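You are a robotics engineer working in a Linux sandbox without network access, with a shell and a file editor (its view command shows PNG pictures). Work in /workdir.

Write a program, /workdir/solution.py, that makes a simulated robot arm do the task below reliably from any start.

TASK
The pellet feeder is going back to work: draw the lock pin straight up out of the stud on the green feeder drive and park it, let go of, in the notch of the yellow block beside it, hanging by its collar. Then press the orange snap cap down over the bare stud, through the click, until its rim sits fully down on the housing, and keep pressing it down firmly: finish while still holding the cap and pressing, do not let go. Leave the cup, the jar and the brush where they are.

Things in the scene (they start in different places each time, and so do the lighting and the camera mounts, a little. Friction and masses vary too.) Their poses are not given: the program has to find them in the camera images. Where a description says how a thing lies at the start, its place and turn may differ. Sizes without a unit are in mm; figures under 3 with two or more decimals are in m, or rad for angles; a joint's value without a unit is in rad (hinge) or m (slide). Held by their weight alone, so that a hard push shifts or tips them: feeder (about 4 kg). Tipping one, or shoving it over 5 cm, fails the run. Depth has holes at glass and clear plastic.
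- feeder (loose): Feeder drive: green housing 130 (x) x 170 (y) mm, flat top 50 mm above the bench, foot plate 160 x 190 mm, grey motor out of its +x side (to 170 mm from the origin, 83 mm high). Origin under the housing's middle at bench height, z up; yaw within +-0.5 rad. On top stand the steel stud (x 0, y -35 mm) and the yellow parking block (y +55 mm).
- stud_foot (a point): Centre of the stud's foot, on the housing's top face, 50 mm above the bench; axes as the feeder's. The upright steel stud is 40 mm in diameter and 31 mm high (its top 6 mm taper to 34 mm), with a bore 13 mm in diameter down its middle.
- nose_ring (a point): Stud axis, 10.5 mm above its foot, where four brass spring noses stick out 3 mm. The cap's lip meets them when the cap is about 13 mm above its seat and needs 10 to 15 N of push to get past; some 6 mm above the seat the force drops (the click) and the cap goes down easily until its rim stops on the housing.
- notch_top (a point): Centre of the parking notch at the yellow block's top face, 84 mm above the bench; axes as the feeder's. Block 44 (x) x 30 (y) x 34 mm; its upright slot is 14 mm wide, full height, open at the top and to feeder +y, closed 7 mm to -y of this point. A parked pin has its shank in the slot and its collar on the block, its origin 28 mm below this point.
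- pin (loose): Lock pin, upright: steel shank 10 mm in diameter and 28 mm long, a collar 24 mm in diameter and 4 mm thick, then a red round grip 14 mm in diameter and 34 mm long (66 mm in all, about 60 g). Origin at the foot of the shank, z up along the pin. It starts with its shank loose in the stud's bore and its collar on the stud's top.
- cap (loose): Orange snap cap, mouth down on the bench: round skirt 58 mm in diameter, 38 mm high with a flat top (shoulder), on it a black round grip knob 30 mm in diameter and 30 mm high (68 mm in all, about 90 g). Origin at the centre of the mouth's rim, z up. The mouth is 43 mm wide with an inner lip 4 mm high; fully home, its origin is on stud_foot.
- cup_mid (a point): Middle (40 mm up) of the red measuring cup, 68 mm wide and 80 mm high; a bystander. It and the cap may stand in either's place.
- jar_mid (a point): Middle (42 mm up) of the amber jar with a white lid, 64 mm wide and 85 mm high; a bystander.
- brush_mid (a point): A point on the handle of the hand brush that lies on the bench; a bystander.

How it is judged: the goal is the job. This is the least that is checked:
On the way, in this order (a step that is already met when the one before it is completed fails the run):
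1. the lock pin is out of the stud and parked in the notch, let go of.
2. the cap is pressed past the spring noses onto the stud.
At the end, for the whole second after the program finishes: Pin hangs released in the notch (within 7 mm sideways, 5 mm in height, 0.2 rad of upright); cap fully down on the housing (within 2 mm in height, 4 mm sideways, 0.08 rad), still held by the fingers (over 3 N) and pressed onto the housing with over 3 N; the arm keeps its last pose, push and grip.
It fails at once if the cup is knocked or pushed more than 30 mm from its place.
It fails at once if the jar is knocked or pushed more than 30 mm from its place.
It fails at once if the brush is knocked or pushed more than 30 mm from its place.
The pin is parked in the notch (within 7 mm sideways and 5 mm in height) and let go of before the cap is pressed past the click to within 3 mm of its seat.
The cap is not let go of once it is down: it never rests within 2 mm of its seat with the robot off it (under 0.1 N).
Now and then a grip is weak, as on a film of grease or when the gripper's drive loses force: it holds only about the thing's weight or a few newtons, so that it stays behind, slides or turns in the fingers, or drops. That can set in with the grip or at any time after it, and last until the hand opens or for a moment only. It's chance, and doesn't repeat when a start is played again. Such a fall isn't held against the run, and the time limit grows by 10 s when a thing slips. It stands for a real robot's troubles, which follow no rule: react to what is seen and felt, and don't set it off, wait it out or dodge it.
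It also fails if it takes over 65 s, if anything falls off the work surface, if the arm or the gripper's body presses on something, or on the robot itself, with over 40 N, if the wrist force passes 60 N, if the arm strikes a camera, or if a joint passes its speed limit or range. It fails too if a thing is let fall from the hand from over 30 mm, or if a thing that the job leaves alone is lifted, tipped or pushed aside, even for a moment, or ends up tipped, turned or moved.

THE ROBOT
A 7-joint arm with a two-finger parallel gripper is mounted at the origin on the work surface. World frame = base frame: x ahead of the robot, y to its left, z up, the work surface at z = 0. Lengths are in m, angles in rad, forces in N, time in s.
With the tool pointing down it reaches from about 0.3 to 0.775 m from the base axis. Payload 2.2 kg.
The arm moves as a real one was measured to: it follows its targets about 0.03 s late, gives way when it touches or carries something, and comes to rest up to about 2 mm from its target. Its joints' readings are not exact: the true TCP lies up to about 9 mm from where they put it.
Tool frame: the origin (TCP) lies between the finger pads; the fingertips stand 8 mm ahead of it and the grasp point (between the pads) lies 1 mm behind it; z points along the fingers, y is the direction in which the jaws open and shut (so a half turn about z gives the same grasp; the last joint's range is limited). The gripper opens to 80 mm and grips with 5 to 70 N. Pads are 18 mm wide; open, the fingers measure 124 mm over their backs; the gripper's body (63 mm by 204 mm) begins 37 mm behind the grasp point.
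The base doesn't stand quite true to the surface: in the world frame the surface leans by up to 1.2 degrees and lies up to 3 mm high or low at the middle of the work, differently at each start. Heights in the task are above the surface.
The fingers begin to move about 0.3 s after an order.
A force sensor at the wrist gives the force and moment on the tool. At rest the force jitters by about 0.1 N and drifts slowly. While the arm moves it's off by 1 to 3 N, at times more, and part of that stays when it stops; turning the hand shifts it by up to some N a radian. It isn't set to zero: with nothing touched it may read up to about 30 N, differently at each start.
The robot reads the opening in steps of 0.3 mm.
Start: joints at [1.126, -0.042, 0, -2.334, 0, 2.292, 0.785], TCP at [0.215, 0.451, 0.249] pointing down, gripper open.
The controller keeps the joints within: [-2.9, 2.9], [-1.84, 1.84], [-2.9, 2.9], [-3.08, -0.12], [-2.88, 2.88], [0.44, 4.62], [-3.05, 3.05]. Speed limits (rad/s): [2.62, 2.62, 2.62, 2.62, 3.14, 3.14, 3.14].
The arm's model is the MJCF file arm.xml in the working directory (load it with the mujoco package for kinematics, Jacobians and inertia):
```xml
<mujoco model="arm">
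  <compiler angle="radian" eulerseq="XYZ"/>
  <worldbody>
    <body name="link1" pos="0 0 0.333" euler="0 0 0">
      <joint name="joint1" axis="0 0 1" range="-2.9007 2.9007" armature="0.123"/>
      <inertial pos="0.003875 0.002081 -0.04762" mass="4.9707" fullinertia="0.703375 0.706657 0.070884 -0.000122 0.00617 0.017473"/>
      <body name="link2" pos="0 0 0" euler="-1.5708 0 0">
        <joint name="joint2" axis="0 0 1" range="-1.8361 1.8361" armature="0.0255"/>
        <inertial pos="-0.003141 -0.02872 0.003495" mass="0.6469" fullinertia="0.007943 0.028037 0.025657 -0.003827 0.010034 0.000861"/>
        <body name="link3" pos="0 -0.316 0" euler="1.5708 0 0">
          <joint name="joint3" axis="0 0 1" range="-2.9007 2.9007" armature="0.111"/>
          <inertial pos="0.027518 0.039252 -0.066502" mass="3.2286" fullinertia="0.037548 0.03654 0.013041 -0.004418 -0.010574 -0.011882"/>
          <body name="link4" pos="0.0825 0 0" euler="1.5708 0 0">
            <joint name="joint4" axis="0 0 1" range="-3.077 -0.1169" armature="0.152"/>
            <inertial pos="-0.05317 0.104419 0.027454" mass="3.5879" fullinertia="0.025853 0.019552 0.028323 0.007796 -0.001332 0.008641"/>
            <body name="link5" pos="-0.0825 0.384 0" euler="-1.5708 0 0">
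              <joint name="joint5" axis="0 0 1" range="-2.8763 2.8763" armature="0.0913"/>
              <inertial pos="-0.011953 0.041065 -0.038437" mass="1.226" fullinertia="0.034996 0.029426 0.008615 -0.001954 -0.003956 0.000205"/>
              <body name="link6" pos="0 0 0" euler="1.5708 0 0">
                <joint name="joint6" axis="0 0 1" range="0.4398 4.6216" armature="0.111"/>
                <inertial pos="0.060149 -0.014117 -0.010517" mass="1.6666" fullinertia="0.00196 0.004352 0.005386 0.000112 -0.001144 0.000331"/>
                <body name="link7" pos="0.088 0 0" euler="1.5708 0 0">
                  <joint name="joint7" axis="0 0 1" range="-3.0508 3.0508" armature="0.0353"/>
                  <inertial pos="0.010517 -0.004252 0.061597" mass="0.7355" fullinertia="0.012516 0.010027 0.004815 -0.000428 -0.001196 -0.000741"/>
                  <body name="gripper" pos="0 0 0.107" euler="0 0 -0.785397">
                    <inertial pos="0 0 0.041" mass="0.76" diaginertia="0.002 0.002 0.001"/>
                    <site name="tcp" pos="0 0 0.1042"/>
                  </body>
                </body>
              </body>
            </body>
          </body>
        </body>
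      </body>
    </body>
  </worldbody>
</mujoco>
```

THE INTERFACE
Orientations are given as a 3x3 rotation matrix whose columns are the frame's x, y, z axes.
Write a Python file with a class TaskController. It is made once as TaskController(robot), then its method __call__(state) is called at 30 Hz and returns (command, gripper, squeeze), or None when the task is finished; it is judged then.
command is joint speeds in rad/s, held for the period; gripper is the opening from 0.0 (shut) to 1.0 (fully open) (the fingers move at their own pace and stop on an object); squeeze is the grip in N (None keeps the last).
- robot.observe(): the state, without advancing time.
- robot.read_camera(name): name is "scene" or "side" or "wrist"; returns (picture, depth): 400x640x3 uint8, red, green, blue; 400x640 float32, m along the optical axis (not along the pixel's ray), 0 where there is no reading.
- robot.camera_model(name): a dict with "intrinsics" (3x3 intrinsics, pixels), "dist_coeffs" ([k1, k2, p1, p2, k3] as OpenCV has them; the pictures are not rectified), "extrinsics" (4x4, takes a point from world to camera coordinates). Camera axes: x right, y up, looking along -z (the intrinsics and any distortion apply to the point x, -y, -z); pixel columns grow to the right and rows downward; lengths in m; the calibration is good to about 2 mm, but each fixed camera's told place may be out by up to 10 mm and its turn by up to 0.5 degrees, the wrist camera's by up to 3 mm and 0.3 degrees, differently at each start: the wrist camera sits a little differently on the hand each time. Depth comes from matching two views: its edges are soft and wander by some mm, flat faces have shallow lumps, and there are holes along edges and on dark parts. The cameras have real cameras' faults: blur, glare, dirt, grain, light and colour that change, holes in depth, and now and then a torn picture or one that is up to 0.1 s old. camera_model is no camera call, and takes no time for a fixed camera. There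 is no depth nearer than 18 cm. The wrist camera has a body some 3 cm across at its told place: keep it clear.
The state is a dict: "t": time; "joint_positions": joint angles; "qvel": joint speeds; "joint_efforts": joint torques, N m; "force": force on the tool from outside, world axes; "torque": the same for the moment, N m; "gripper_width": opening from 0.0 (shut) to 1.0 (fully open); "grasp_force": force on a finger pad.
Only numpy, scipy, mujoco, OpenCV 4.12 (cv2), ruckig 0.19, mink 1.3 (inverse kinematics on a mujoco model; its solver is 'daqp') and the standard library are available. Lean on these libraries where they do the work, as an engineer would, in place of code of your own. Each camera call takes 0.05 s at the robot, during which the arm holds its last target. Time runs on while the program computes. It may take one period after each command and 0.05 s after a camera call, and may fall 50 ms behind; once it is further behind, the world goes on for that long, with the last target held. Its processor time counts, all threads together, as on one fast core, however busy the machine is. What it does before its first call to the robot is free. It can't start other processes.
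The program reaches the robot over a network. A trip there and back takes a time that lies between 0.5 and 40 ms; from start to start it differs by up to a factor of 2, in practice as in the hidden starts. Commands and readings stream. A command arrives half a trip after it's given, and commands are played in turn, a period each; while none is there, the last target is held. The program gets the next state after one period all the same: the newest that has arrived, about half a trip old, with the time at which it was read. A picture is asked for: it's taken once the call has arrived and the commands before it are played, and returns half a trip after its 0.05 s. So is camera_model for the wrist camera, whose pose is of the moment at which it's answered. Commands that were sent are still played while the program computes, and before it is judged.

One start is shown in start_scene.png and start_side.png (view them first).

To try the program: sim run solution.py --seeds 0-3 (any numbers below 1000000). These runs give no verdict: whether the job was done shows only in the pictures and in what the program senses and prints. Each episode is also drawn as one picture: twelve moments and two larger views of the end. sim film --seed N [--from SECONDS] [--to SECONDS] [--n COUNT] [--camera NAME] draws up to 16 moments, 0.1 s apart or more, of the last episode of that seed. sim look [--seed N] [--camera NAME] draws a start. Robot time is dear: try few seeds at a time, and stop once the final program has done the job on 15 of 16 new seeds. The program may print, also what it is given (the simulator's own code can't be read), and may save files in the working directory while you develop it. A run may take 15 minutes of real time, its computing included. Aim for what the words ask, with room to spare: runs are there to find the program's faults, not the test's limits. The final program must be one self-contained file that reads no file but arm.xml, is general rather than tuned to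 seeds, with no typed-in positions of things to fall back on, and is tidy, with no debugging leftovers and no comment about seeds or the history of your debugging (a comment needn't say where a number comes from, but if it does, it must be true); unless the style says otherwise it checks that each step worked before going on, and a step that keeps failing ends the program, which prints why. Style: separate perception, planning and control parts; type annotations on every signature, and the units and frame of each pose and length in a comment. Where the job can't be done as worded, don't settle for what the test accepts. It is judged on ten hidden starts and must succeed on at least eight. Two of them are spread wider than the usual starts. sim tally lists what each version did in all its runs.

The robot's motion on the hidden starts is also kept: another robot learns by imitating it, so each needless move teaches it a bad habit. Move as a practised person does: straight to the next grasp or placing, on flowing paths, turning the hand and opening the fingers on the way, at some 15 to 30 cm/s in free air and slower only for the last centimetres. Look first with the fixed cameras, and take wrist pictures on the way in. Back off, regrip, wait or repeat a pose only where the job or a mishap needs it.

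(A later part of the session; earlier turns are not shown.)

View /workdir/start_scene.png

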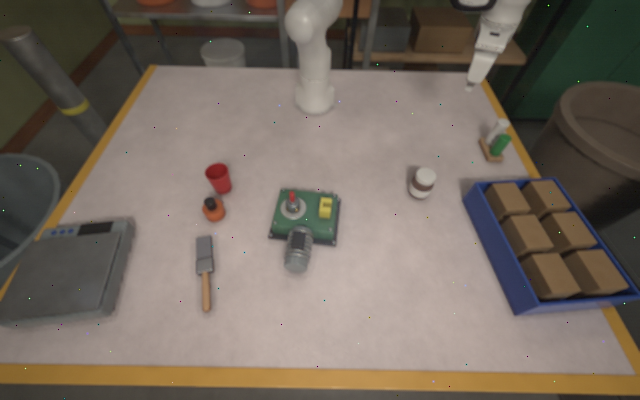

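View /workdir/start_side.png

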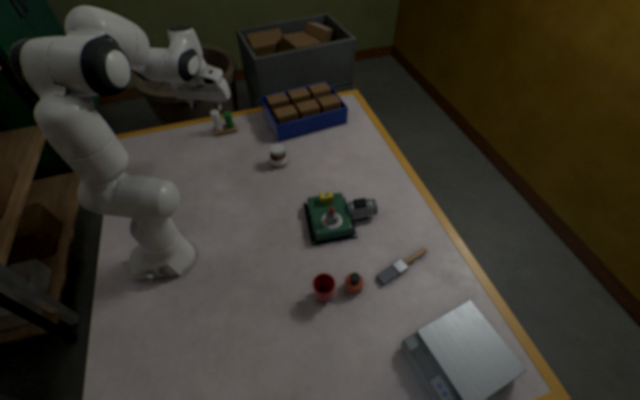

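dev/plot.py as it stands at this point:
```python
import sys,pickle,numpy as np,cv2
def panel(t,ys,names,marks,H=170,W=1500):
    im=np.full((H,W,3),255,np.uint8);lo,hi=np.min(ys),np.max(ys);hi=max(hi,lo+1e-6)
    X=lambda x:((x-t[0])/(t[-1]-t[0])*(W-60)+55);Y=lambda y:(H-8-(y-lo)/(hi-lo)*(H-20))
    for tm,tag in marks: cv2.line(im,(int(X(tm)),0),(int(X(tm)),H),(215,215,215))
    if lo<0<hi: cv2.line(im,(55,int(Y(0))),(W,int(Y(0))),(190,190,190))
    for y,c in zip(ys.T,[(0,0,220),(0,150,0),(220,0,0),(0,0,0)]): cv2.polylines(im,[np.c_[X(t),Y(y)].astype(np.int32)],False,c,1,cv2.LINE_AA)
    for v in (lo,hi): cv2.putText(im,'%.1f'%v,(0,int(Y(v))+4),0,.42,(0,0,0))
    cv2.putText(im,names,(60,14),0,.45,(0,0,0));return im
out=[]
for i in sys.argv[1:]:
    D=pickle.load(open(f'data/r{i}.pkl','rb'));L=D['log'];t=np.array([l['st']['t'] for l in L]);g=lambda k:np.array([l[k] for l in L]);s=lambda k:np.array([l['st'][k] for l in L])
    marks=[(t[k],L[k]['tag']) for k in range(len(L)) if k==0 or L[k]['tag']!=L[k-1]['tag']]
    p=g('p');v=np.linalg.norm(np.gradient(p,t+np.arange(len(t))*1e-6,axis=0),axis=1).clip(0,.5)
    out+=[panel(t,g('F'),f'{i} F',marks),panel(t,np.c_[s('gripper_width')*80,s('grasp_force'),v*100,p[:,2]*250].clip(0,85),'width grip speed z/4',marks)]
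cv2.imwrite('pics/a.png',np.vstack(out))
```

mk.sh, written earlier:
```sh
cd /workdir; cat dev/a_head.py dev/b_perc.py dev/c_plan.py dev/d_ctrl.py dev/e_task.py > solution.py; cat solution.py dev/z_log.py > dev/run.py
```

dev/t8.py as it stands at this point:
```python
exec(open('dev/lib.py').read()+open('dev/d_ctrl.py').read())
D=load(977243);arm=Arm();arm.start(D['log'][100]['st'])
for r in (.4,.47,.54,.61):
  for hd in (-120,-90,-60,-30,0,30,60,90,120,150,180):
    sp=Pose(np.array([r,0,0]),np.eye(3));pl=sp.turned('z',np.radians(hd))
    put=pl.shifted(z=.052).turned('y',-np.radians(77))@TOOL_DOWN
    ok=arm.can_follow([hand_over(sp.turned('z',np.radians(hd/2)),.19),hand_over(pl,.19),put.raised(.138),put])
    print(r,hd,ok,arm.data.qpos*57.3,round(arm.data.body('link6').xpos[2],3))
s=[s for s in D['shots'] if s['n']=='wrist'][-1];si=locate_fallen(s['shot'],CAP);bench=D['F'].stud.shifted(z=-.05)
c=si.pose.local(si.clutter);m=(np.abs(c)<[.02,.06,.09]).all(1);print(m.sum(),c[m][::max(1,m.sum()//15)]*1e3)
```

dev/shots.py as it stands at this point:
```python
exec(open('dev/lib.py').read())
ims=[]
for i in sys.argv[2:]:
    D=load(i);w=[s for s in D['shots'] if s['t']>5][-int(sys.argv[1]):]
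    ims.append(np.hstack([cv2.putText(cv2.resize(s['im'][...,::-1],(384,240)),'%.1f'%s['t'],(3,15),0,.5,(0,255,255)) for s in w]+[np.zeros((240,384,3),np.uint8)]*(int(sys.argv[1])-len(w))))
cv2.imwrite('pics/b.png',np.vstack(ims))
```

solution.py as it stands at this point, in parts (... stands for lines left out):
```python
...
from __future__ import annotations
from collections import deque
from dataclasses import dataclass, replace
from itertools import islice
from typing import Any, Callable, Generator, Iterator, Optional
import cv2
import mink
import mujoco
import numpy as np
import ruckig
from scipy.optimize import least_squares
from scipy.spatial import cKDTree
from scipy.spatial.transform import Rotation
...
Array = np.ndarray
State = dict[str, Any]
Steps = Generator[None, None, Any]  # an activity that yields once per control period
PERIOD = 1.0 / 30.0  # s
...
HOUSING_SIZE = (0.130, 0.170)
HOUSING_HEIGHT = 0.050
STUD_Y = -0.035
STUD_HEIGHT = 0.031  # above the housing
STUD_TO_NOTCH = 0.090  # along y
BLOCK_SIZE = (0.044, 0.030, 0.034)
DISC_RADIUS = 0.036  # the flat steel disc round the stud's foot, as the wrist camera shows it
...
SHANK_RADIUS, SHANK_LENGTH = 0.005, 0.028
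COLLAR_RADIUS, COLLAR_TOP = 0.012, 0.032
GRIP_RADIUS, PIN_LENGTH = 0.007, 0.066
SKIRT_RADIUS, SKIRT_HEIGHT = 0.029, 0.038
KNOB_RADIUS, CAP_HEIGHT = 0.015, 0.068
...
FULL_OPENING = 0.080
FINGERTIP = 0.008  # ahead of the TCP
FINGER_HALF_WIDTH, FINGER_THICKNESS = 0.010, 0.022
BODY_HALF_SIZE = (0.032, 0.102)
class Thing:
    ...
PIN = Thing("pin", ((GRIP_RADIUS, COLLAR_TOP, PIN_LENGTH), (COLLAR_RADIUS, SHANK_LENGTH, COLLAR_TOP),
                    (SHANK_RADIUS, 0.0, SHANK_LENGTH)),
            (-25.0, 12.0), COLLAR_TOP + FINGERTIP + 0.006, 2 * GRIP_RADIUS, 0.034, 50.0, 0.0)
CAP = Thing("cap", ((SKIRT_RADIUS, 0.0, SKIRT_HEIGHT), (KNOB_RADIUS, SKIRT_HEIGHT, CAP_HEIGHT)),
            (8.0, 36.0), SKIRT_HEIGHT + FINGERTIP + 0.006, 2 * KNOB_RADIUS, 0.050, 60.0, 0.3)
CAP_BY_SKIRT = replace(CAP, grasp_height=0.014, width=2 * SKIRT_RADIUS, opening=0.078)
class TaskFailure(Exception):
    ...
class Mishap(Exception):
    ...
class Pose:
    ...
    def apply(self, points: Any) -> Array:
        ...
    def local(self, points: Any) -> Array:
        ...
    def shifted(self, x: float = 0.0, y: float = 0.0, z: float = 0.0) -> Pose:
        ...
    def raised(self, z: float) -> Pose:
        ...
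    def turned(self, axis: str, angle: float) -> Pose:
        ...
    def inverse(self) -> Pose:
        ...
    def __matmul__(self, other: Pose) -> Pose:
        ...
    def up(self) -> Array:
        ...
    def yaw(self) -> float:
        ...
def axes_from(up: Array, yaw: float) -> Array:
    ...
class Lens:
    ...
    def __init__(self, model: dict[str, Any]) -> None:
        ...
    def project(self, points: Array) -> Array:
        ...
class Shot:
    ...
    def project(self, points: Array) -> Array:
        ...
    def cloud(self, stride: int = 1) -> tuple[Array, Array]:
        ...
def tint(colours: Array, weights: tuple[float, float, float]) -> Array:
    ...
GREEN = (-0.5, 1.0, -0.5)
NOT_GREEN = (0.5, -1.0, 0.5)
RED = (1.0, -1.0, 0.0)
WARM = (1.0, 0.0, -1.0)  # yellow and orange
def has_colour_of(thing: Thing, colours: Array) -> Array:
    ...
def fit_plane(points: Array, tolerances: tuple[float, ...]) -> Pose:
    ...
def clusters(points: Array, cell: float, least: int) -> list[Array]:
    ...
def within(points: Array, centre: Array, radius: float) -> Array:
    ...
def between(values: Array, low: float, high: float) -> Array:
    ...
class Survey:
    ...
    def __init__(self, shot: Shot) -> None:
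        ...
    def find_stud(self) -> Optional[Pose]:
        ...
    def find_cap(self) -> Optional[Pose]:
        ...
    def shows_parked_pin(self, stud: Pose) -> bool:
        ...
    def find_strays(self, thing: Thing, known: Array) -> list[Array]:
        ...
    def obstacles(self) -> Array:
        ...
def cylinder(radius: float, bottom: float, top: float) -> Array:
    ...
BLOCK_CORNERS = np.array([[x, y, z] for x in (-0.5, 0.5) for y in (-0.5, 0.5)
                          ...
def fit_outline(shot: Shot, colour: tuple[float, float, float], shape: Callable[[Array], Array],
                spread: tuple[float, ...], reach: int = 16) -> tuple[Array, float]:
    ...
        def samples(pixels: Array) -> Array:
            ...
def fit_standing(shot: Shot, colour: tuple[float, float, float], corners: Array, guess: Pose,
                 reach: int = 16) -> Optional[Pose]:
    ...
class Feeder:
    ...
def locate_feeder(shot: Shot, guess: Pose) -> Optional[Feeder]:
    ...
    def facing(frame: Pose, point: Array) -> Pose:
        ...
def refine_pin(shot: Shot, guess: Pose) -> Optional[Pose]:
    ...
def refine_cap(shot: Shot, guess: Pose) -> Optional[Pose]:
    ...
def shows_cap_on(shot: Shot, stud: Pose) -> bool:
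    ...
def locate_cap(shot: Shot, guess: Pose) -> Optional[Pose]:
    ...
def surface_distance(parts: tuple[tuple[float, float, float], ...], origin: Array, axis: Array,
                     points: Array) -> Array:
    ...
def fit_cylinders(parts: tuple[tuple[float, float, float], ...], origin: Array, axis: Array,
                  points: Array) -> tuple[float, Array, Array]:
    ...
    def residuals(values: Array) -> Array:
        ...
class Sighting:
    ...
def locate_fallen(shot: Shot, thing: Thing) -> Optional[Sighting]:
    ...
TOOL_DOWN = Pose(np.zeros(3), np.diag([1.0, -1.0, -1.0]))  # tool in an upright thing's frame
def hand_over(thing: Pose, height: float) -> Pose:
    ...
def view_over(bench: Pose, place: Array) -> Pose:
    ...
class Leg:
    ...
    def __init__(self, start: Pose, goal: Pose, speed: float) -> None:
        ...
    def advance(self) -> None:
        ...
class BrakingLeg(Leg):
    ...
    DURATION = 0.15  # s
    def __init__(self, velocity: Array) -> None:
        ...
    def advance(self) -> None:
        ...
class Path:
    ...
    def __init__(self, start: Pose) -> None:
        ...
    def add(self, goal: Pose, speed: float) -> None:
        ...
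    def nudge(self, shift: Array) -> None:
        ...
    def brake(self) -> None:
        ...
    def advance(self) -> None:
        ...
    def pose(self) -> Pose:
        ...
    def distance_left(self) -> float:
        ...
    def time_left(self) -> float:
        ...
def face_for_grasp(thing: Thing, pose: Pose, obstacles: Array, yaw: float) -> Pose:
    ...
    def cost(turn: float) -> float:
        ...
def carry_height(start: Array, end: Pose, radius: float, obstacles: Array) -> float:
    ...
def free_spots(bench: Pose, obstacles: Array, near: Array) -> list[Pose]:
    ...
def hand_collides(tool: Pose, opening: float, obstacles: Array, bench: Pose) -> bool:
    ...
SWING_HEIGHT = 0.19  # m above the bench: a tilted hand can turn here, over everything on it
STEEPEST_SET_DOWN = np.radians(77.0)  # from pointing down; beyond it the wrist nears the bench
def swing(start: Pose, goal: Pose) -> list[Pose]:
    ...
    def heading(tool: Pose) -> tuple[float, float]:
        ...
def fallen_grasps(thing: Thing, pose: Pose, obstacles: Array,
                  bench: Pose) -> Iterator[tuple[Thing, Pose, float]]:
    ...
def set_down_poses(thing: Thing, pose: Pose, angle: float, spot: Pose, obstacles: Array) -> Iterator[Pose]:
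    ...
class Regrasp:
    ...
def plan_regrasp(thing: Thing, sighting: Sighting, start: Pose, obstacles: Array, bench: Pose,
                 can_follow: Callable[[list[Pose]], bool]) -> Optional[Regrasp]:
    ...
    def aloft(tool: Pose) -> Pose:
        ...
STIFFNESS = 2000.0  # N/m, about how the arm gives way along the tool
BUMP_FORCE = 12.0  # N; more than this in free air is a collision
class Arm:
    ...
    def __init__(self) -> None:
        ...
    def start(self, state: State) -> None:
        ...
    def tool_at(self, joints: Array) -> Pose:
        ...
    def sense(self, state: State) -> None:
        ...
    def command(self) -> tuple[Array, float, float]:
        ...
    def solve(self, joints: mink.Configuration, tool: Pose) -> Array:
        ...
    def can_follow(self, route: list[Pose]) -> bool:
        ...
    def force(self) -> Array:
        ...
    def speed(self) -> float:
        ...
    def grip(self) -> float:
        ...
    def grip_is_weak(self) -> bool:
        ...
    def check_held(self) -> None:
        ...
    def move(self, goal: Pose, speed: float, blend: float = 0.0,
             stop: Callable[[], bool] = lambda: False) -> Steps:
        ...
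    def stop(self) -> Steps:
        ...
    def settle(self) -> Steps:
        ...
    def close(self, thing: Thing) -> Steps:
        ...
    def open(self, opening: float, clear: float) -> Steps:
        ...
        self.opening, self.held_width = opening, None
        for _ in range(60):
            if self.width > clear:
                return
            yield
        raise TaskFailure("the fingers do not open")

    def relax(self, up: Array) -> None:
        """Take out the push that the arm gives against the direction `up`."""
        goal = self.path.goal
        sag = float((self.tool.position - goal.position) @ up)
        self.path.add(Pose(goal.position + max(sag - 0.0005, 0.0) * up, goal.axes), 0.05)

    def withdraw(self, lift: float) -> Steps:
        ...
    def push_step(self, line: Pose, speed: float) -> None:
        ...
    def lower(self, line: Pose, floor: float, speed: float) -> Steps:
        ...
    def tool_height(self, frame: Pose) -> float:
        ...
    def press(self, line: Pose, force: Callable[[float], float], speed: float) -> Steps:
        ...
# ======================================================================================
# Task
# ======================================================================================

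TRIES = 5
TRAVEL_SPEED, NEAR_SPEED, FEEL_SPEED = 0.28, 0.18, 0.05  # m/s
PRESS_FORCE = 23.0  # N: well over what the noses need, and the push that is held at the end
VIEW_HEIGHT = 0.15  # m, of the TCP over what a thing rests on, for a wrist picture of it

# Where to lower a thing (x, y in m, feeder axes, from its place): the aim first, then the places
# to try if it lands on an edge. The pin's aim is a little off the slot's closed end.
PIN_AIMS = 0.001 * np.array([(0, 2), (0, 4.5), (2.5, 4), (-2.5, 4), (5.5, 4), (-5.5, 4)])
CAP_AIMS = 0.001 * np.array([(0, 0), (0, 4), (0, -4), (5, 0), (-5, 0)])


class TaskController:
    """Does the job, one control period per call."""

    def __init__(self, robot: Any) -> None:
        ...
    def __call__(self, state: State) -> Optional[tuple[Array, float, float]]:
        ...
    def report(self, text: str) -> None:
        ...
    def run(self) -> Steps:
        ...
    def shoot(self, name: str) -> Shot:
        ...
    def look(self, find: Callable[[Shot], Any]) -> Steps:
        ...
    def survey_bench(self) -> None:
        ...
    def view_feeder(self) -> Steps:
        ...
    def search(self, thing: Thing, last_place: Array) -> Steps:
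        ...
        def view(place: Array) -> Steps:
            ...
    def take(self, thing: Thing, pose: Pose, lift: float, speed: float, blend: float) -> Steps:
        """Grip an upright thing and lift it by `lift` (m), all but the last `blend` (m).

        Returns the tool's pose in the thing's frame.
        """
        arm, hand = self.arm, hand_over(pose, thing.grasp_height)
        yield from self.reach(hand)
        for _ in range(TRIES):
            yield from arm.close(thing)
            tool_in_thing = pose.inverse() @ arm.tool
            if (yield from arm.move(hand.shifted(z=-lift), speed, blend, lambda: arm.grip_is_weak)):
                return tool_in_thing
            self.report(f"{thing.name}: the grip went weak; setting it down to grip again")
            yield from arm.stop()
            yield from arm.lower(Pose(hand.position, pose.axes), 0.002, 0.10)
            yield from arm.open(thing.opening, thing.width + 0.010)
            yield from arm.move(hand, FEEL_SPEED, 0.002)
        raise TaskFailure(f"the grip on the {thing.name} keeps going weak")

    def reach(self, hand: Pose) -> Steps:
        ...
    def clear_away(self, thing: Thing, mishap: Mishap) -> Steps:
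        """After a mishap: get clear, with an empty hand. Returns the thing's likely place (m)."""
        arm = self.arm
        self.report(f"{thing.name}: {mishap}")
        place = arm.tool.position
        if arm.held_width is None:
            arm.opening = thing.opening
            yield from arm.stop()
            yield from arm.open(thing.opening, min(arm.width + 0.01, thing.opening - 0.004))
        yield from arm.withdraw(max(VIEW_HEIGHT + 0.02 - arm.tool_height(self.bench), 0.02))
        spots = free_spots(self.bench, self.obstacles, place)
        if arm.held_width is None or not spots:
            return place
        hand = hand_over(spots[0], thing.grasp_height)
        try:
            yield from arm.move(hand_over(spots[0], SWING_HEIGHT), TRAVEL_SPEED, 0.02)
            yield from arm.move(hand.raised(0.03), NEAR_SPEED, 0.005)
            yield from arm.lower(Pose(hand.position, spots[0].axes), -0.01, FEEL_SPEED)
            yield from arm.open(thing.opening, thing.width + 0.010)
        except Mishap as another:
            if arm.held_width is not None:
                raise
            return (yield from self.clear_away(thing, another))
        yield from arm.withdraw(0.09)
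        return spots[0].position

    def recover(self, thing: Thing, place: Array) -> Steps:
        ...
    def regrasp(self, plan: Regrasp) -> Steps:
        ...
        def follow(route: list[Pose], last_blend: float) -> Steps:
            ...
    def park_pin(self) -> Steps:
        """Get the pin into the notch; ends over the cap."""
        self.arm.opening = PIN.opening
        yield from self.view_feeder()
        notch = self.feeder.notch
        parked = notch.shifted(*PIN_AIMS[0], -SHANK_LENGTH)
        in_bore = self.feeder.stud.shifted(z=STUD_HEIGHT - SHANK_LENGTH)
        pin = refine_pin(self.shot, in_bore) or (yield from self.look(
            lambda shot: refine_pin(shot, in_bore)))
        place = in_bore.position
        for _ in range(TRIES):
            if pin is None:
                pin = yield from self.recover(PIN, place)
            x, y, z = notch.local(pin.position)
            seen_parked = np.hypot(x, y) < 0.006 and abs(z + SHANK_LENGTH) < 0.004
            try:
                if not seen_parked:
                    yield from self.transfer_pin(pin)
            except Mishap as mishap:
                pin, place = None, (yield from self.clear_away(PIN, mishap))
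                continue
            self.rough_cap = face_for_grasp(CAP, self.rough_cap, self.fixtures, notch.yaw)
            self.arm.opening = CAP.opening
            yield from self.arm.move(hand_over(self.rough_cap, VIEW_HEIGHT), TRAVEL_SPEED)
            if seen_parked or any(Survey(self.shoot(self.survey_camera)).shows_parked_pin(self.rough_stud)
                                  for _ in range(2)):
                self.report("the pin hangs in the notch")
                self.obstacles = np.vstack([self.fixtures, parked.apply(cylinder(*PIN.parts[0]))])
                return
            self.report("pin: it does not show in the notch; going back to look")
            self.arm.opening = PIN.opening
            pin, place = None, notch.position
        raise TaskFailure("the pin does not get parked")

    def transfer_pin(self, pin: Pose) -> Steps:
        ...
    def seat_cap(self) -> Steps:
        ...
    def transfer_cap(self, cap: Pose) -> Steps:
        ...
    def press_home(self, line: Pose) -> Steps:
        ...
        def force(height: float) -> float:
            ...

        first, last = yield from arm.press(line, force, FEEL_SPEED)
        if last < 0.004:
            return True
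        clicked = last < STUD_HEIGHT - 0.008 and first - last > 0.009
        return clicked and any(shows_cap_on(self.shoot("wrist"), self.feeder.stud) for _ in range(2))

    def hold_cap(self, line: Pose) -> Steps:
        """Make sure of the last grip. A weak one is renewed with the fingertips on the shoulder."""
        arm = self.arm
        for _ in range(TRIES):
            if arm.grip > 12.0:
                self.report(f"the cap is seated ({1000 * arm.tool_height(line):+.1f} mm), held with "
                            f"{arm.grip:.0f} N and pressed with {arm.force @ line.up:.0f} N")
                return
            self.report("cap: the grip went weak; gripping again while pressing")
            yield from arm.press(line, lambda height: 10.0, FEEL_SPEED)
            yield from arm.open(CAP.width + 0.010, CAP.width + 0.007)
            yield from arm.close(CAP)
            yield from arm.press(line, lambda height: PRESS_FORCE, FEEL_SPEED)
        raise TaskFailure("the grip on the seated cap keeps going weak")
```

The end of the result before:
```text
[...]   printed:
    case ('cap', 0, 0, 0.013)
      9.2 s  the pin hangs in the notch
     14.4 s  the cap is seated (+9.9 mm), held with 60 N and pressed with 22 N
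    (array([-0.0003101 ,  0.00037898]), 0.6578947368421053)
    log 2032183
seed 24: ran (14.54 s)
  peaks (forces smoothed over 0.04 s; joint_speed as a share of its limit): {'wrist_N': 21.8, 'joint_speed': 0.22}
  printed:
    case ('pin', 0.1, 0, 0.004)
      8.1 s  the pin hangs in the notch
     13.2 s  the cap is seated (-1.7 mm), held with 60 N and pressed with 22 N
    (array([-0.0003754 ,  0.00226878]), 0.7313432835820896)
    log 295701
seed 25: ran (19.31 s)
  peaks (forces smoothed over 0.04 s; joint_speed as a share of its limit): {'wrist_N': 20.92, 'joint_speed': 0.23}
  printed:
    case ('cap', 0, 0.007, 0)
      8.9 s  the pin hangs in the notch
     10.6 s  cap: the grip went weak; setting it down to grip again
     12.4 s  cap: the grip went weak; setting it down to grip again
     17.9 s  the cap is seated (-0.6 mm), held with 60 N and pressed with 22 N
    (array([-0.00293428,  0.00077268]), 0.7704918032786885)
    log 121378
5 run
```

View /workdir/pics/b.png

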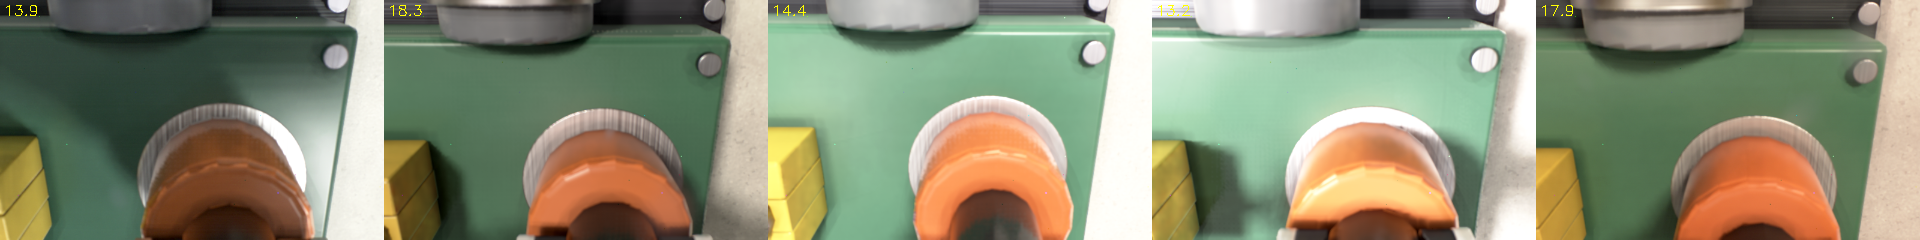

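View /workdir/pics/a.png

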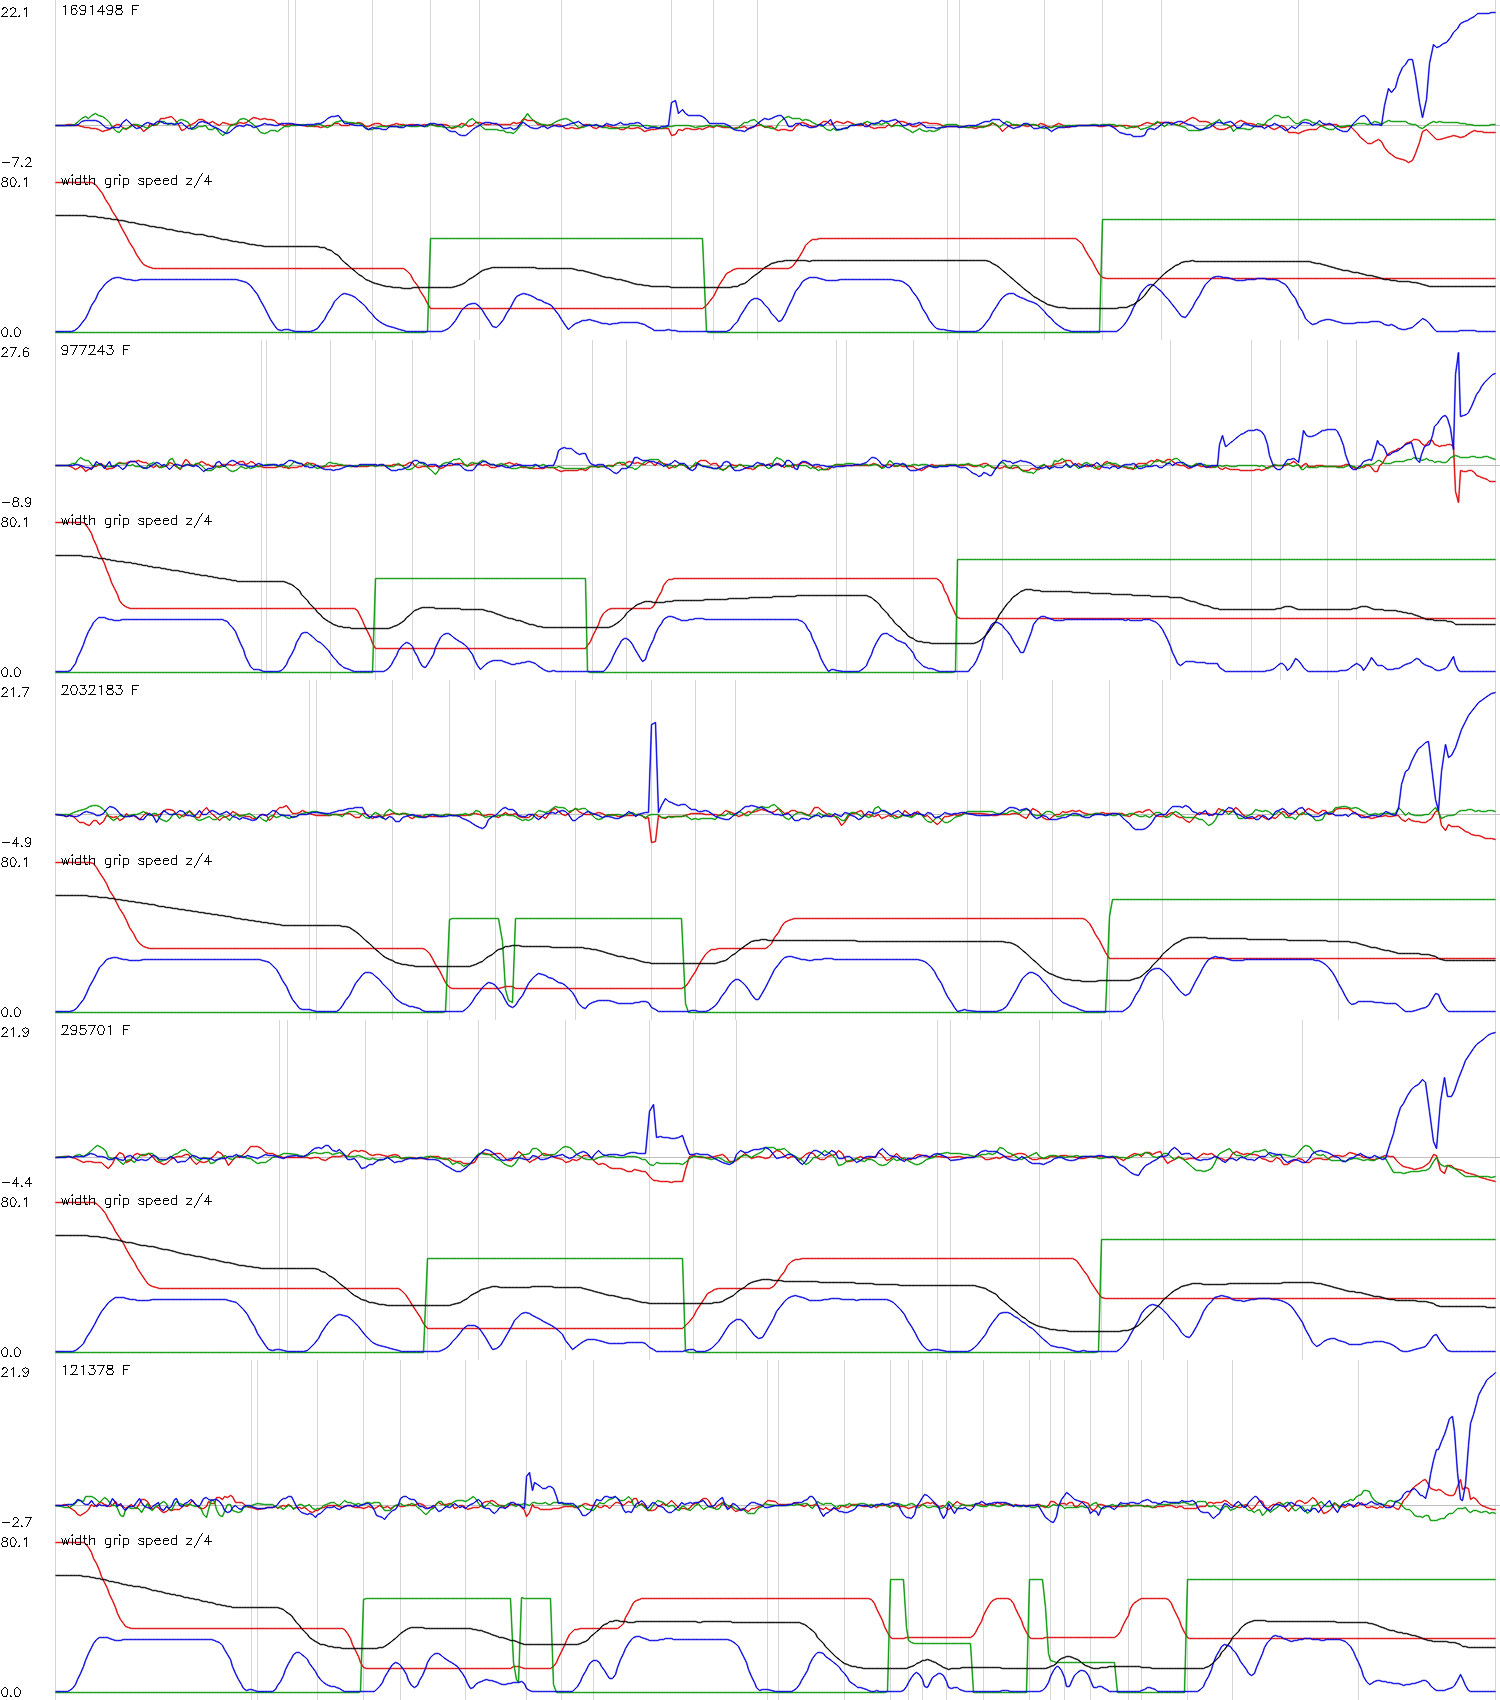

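```bash
cd /workdir; python - <<'E'
s=open('dev/d_ctrl.py').read()
s=s.replace('''    def relax(self''','''    def set_squeeze(self, squeeze: float) -> Steps:
        """Change the grip's force (N), and wait until it follows or clearly does not."""
        self.squeeze = squeeze
        for _ in range(15):
            if abs(self.grip - squeeze) < 3.0:
                return
            yield

    def relax(self''')
open('dev/d_ctrl.py','w').write(s)
s=open('dev/e_task.py').read()
a=s.index("    def hold_cap")
s=s[:a]+'''    def hold_cap(self, line: Pose) -> Steps:
        """Make sure that the seated cap lies flat and is held; the push never comes off it."""
        arm = self.arm
        for _ in range(TRIES):
            if arm.may_have_slid:
                # It may have turned in the fingers too. In a light grip it lies down flat, and the
                # fingertips slide onto its shoulder, where they can press even with the jaws open.
                self.report("cap: it may have shifted in the fingers; letting it settle under the push")
                yield from arm.set_squeeze(5.0)
                yield from arm.press(line, lambda height: PRESS_FORCE, FEEL_SPEED)
                yield from arm.set_squeeze(CAP.squeeze)
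            if not arm.grip_is_weak:
                self.report(f"the cap is seated (hand {1000 * arm.tool_height(line):+.1f} mm), held "
                            f"with {arm.grip:.0f} N and pressed with {arm.force @ line.up:.0f} N")
                return
            self.report("cap: the grip is still weak; gripping again")
            yield from arm.press(line, lambda height: 10.0, FEEL_SPEED)
            yield from arm.open(CAP.width + REGRIP_GAP, CAP.width + REGRIP_GAP / 2)
            yield from arm.close(CAP)
            yield from arm.press(line, lambda height: PRESS_FORCE, FEEL_SPEED)
        raise TaskFailure("the grip on the seated cap keeps going weak")
'''
s=s.replace('''            yield from arm.open(thing.opening, thing.width + 0.010)
            yield from arm.move(hand, FEEL''','''            yield from arm.open(thing.width + REGRIP_GAP, thing.width + REGRIP_GAP / 2)
            yield from arm.move(hand, FEEL''')
s=s.replace('''VIEW_HEIGHT = 0.15  # m, of the TCP over what a thing rests on, for a wrist picture of it
''','''CAP_VIEW_HEIGHT = 0.15  # m, of the TCP over the bench for the wrist picture of the cap
REGRIP_GAP = 0.013  # m by which the jaws open to renew a grip; they still cover the cap's shoulder
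''').replace("hand_over(self.rough_cap, VIEW_HEIGHT)","hand_over(self.rough_cap, CAP_VIEW_HEIGHT)").replace("max(VIEW_HEIGHT + 0.02 - arm","max(SWING_HEIGHT - arm")
s=s.replace("[(0, 0), (0, 4), (0, -4), (5, 0), (-5, 0)]","[(0, 0), (5, 0), (-5, 0), (0, 4), (0, -4), (11, 0), (-11, 0)]")
open('dev/e_task.py','w').write(s)
E
sh dev/mk.sh; (cat solution.py; echo "CASES={1691498:('cap',.1,0,0),977243:('cap',-.15,0,.004),2032183:('cap',0.2,0,.010)}"; cat dev/y_tilt.py dev/z_log.py) > dev/inj.py; sim run dev/inj.py --seeds 20,21,23 | grep -v drawn;python dev/shots.py 1 1691498 977243 2032183; python -c "
import cv2,numpy as np
b=cv2.imread('pics/b.png');cv2.imwrite('pics/b.png',cv2.resize(np.hstack(np.split(b,3)),None,fx=1.6,fy=1.6))"
. dev/inj.sh; inj "'cap','weak',(.7,1.2),(1.2,2.9),.25"; sim run dev/inj.py --seeds 24,25 | grep -v drawn;python dev/plot.py 1691498 977243 2032183 295701 121378; 
```

View /workdir/pics/b.png

View /workdir/pics/a.png

```text
seed 20: ran (15.91 s)
  peaks (forces smoothed over 0.04 s; joint_speed as a share of its limit): {'wrist_N': 22.49, 'joint_speed': 0.43}
  printed:
    case ('cap', 0.1, 0, 0)
      8.6 s  the pin hangs in the notch
     13.9 s  cap: it may have shifted in the fingers; letting it settle under the push
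     14.6 s  the cap is seated (hand -6.5 mm), held with 62 N and pressed with 23 N
    (array([-9.3760907e-05,  6.1339457e-04]), 0.7384615384615385)
    log 1691498
seed 21: ran (21.19 s)
  peaks (forces smoothed over 0.04 s; joint_speed as a share of its limit): {'wrist_N': 22.63, 'joint_speed': 0.32}
  printed:
    case ('cap', -0.15, 0, 0.004)
      9.9 s  the pin hangs in the notch
     15.2 s  cap: it stopped short of its seat
     16.9 s  cap: it stopped short of its seat
     19.1 s  cap: it may have shifted in the fingers; letting it settle under the push
     19.8 s  the cap is seated (hand -7.2 mm), held with 60 N and pressed with 23 N
    (array([-1.11742352e-03,  9.58530598e-05]), 0.7903225806451613)
    log 977243
seed 23: ran (36.84 s, 0.12 s of it while the program computed)
  peaks (forces smoothed over 0.04 s; joint_speed as a share of its limit): {'wrist_N': 21.95, 'joint_speed': 0.4}
  printed:
    case ('cap', 0.2, 0, 0.01)
      9.6 s  the pin hangs in the notch
     13.9 s  cap: it stopped short of its seat
     14.8 s  cap: it stopped short of its seat
     15.9 s  cap: it stopped short of its seat
     16.8 s  cap: it stopped short of its seat
     17.8 s  cap: it stopped short of its seat
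     18.8 s  cap: it stopped short of its seat
     21.0 s  cap: it stopped short of its seat
     21.5 s  cap: it does not go over the stud
     29.0 s  cap: the grip went weak; setting it down to grip again
     30.8 s  cap: the grip went weak; setting it down to grip again
     35.4 s  the cap is seated (hand -2.7 mm), held with 60 N and pressed with 21 N
    (array([-0.00034489,  0.00029325]), 0.7014925373134329)
    log 2032183
3 run
seed 24: ran (17.15 s)
  peaks (forces smoothed over 0.04 s; joint_speed as a share of its limit): {'wrist_N': 23.66, 'joint_speed': 0.22}
  printed:
    inject cap weak 2.48
      8.4 s  the pin hangs in the notch
     13.5 s  cap: it may have shifted in the fingers; letting it settle under the push
     14.1 s  cap: the grip is still weak; gripping again
     15.8 s  the cap is seated (hand -4.5 mm), held with 63 N and pressed with 23 N
    log 295701
seed 25: ran (18.75 s)
  peaks (forces smoothed over 0.04 s; joint_speed as a share of its limit): {'wrist_N': 24.25, 'joint_speed': 0.23}
  printed:
    inject cap weak 1.81
      9.2 s  the pin hangs in the notch
     15.1 s  cap: it may have shifted in the fingers; letting it settle under the push
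     15.7 s  cap: the grip is still weak; gripping again
     17.4 s  the cap is seated (hand -7.0 mm), held with 62 N and pressed with 23 N
    log 121378
2 run
```

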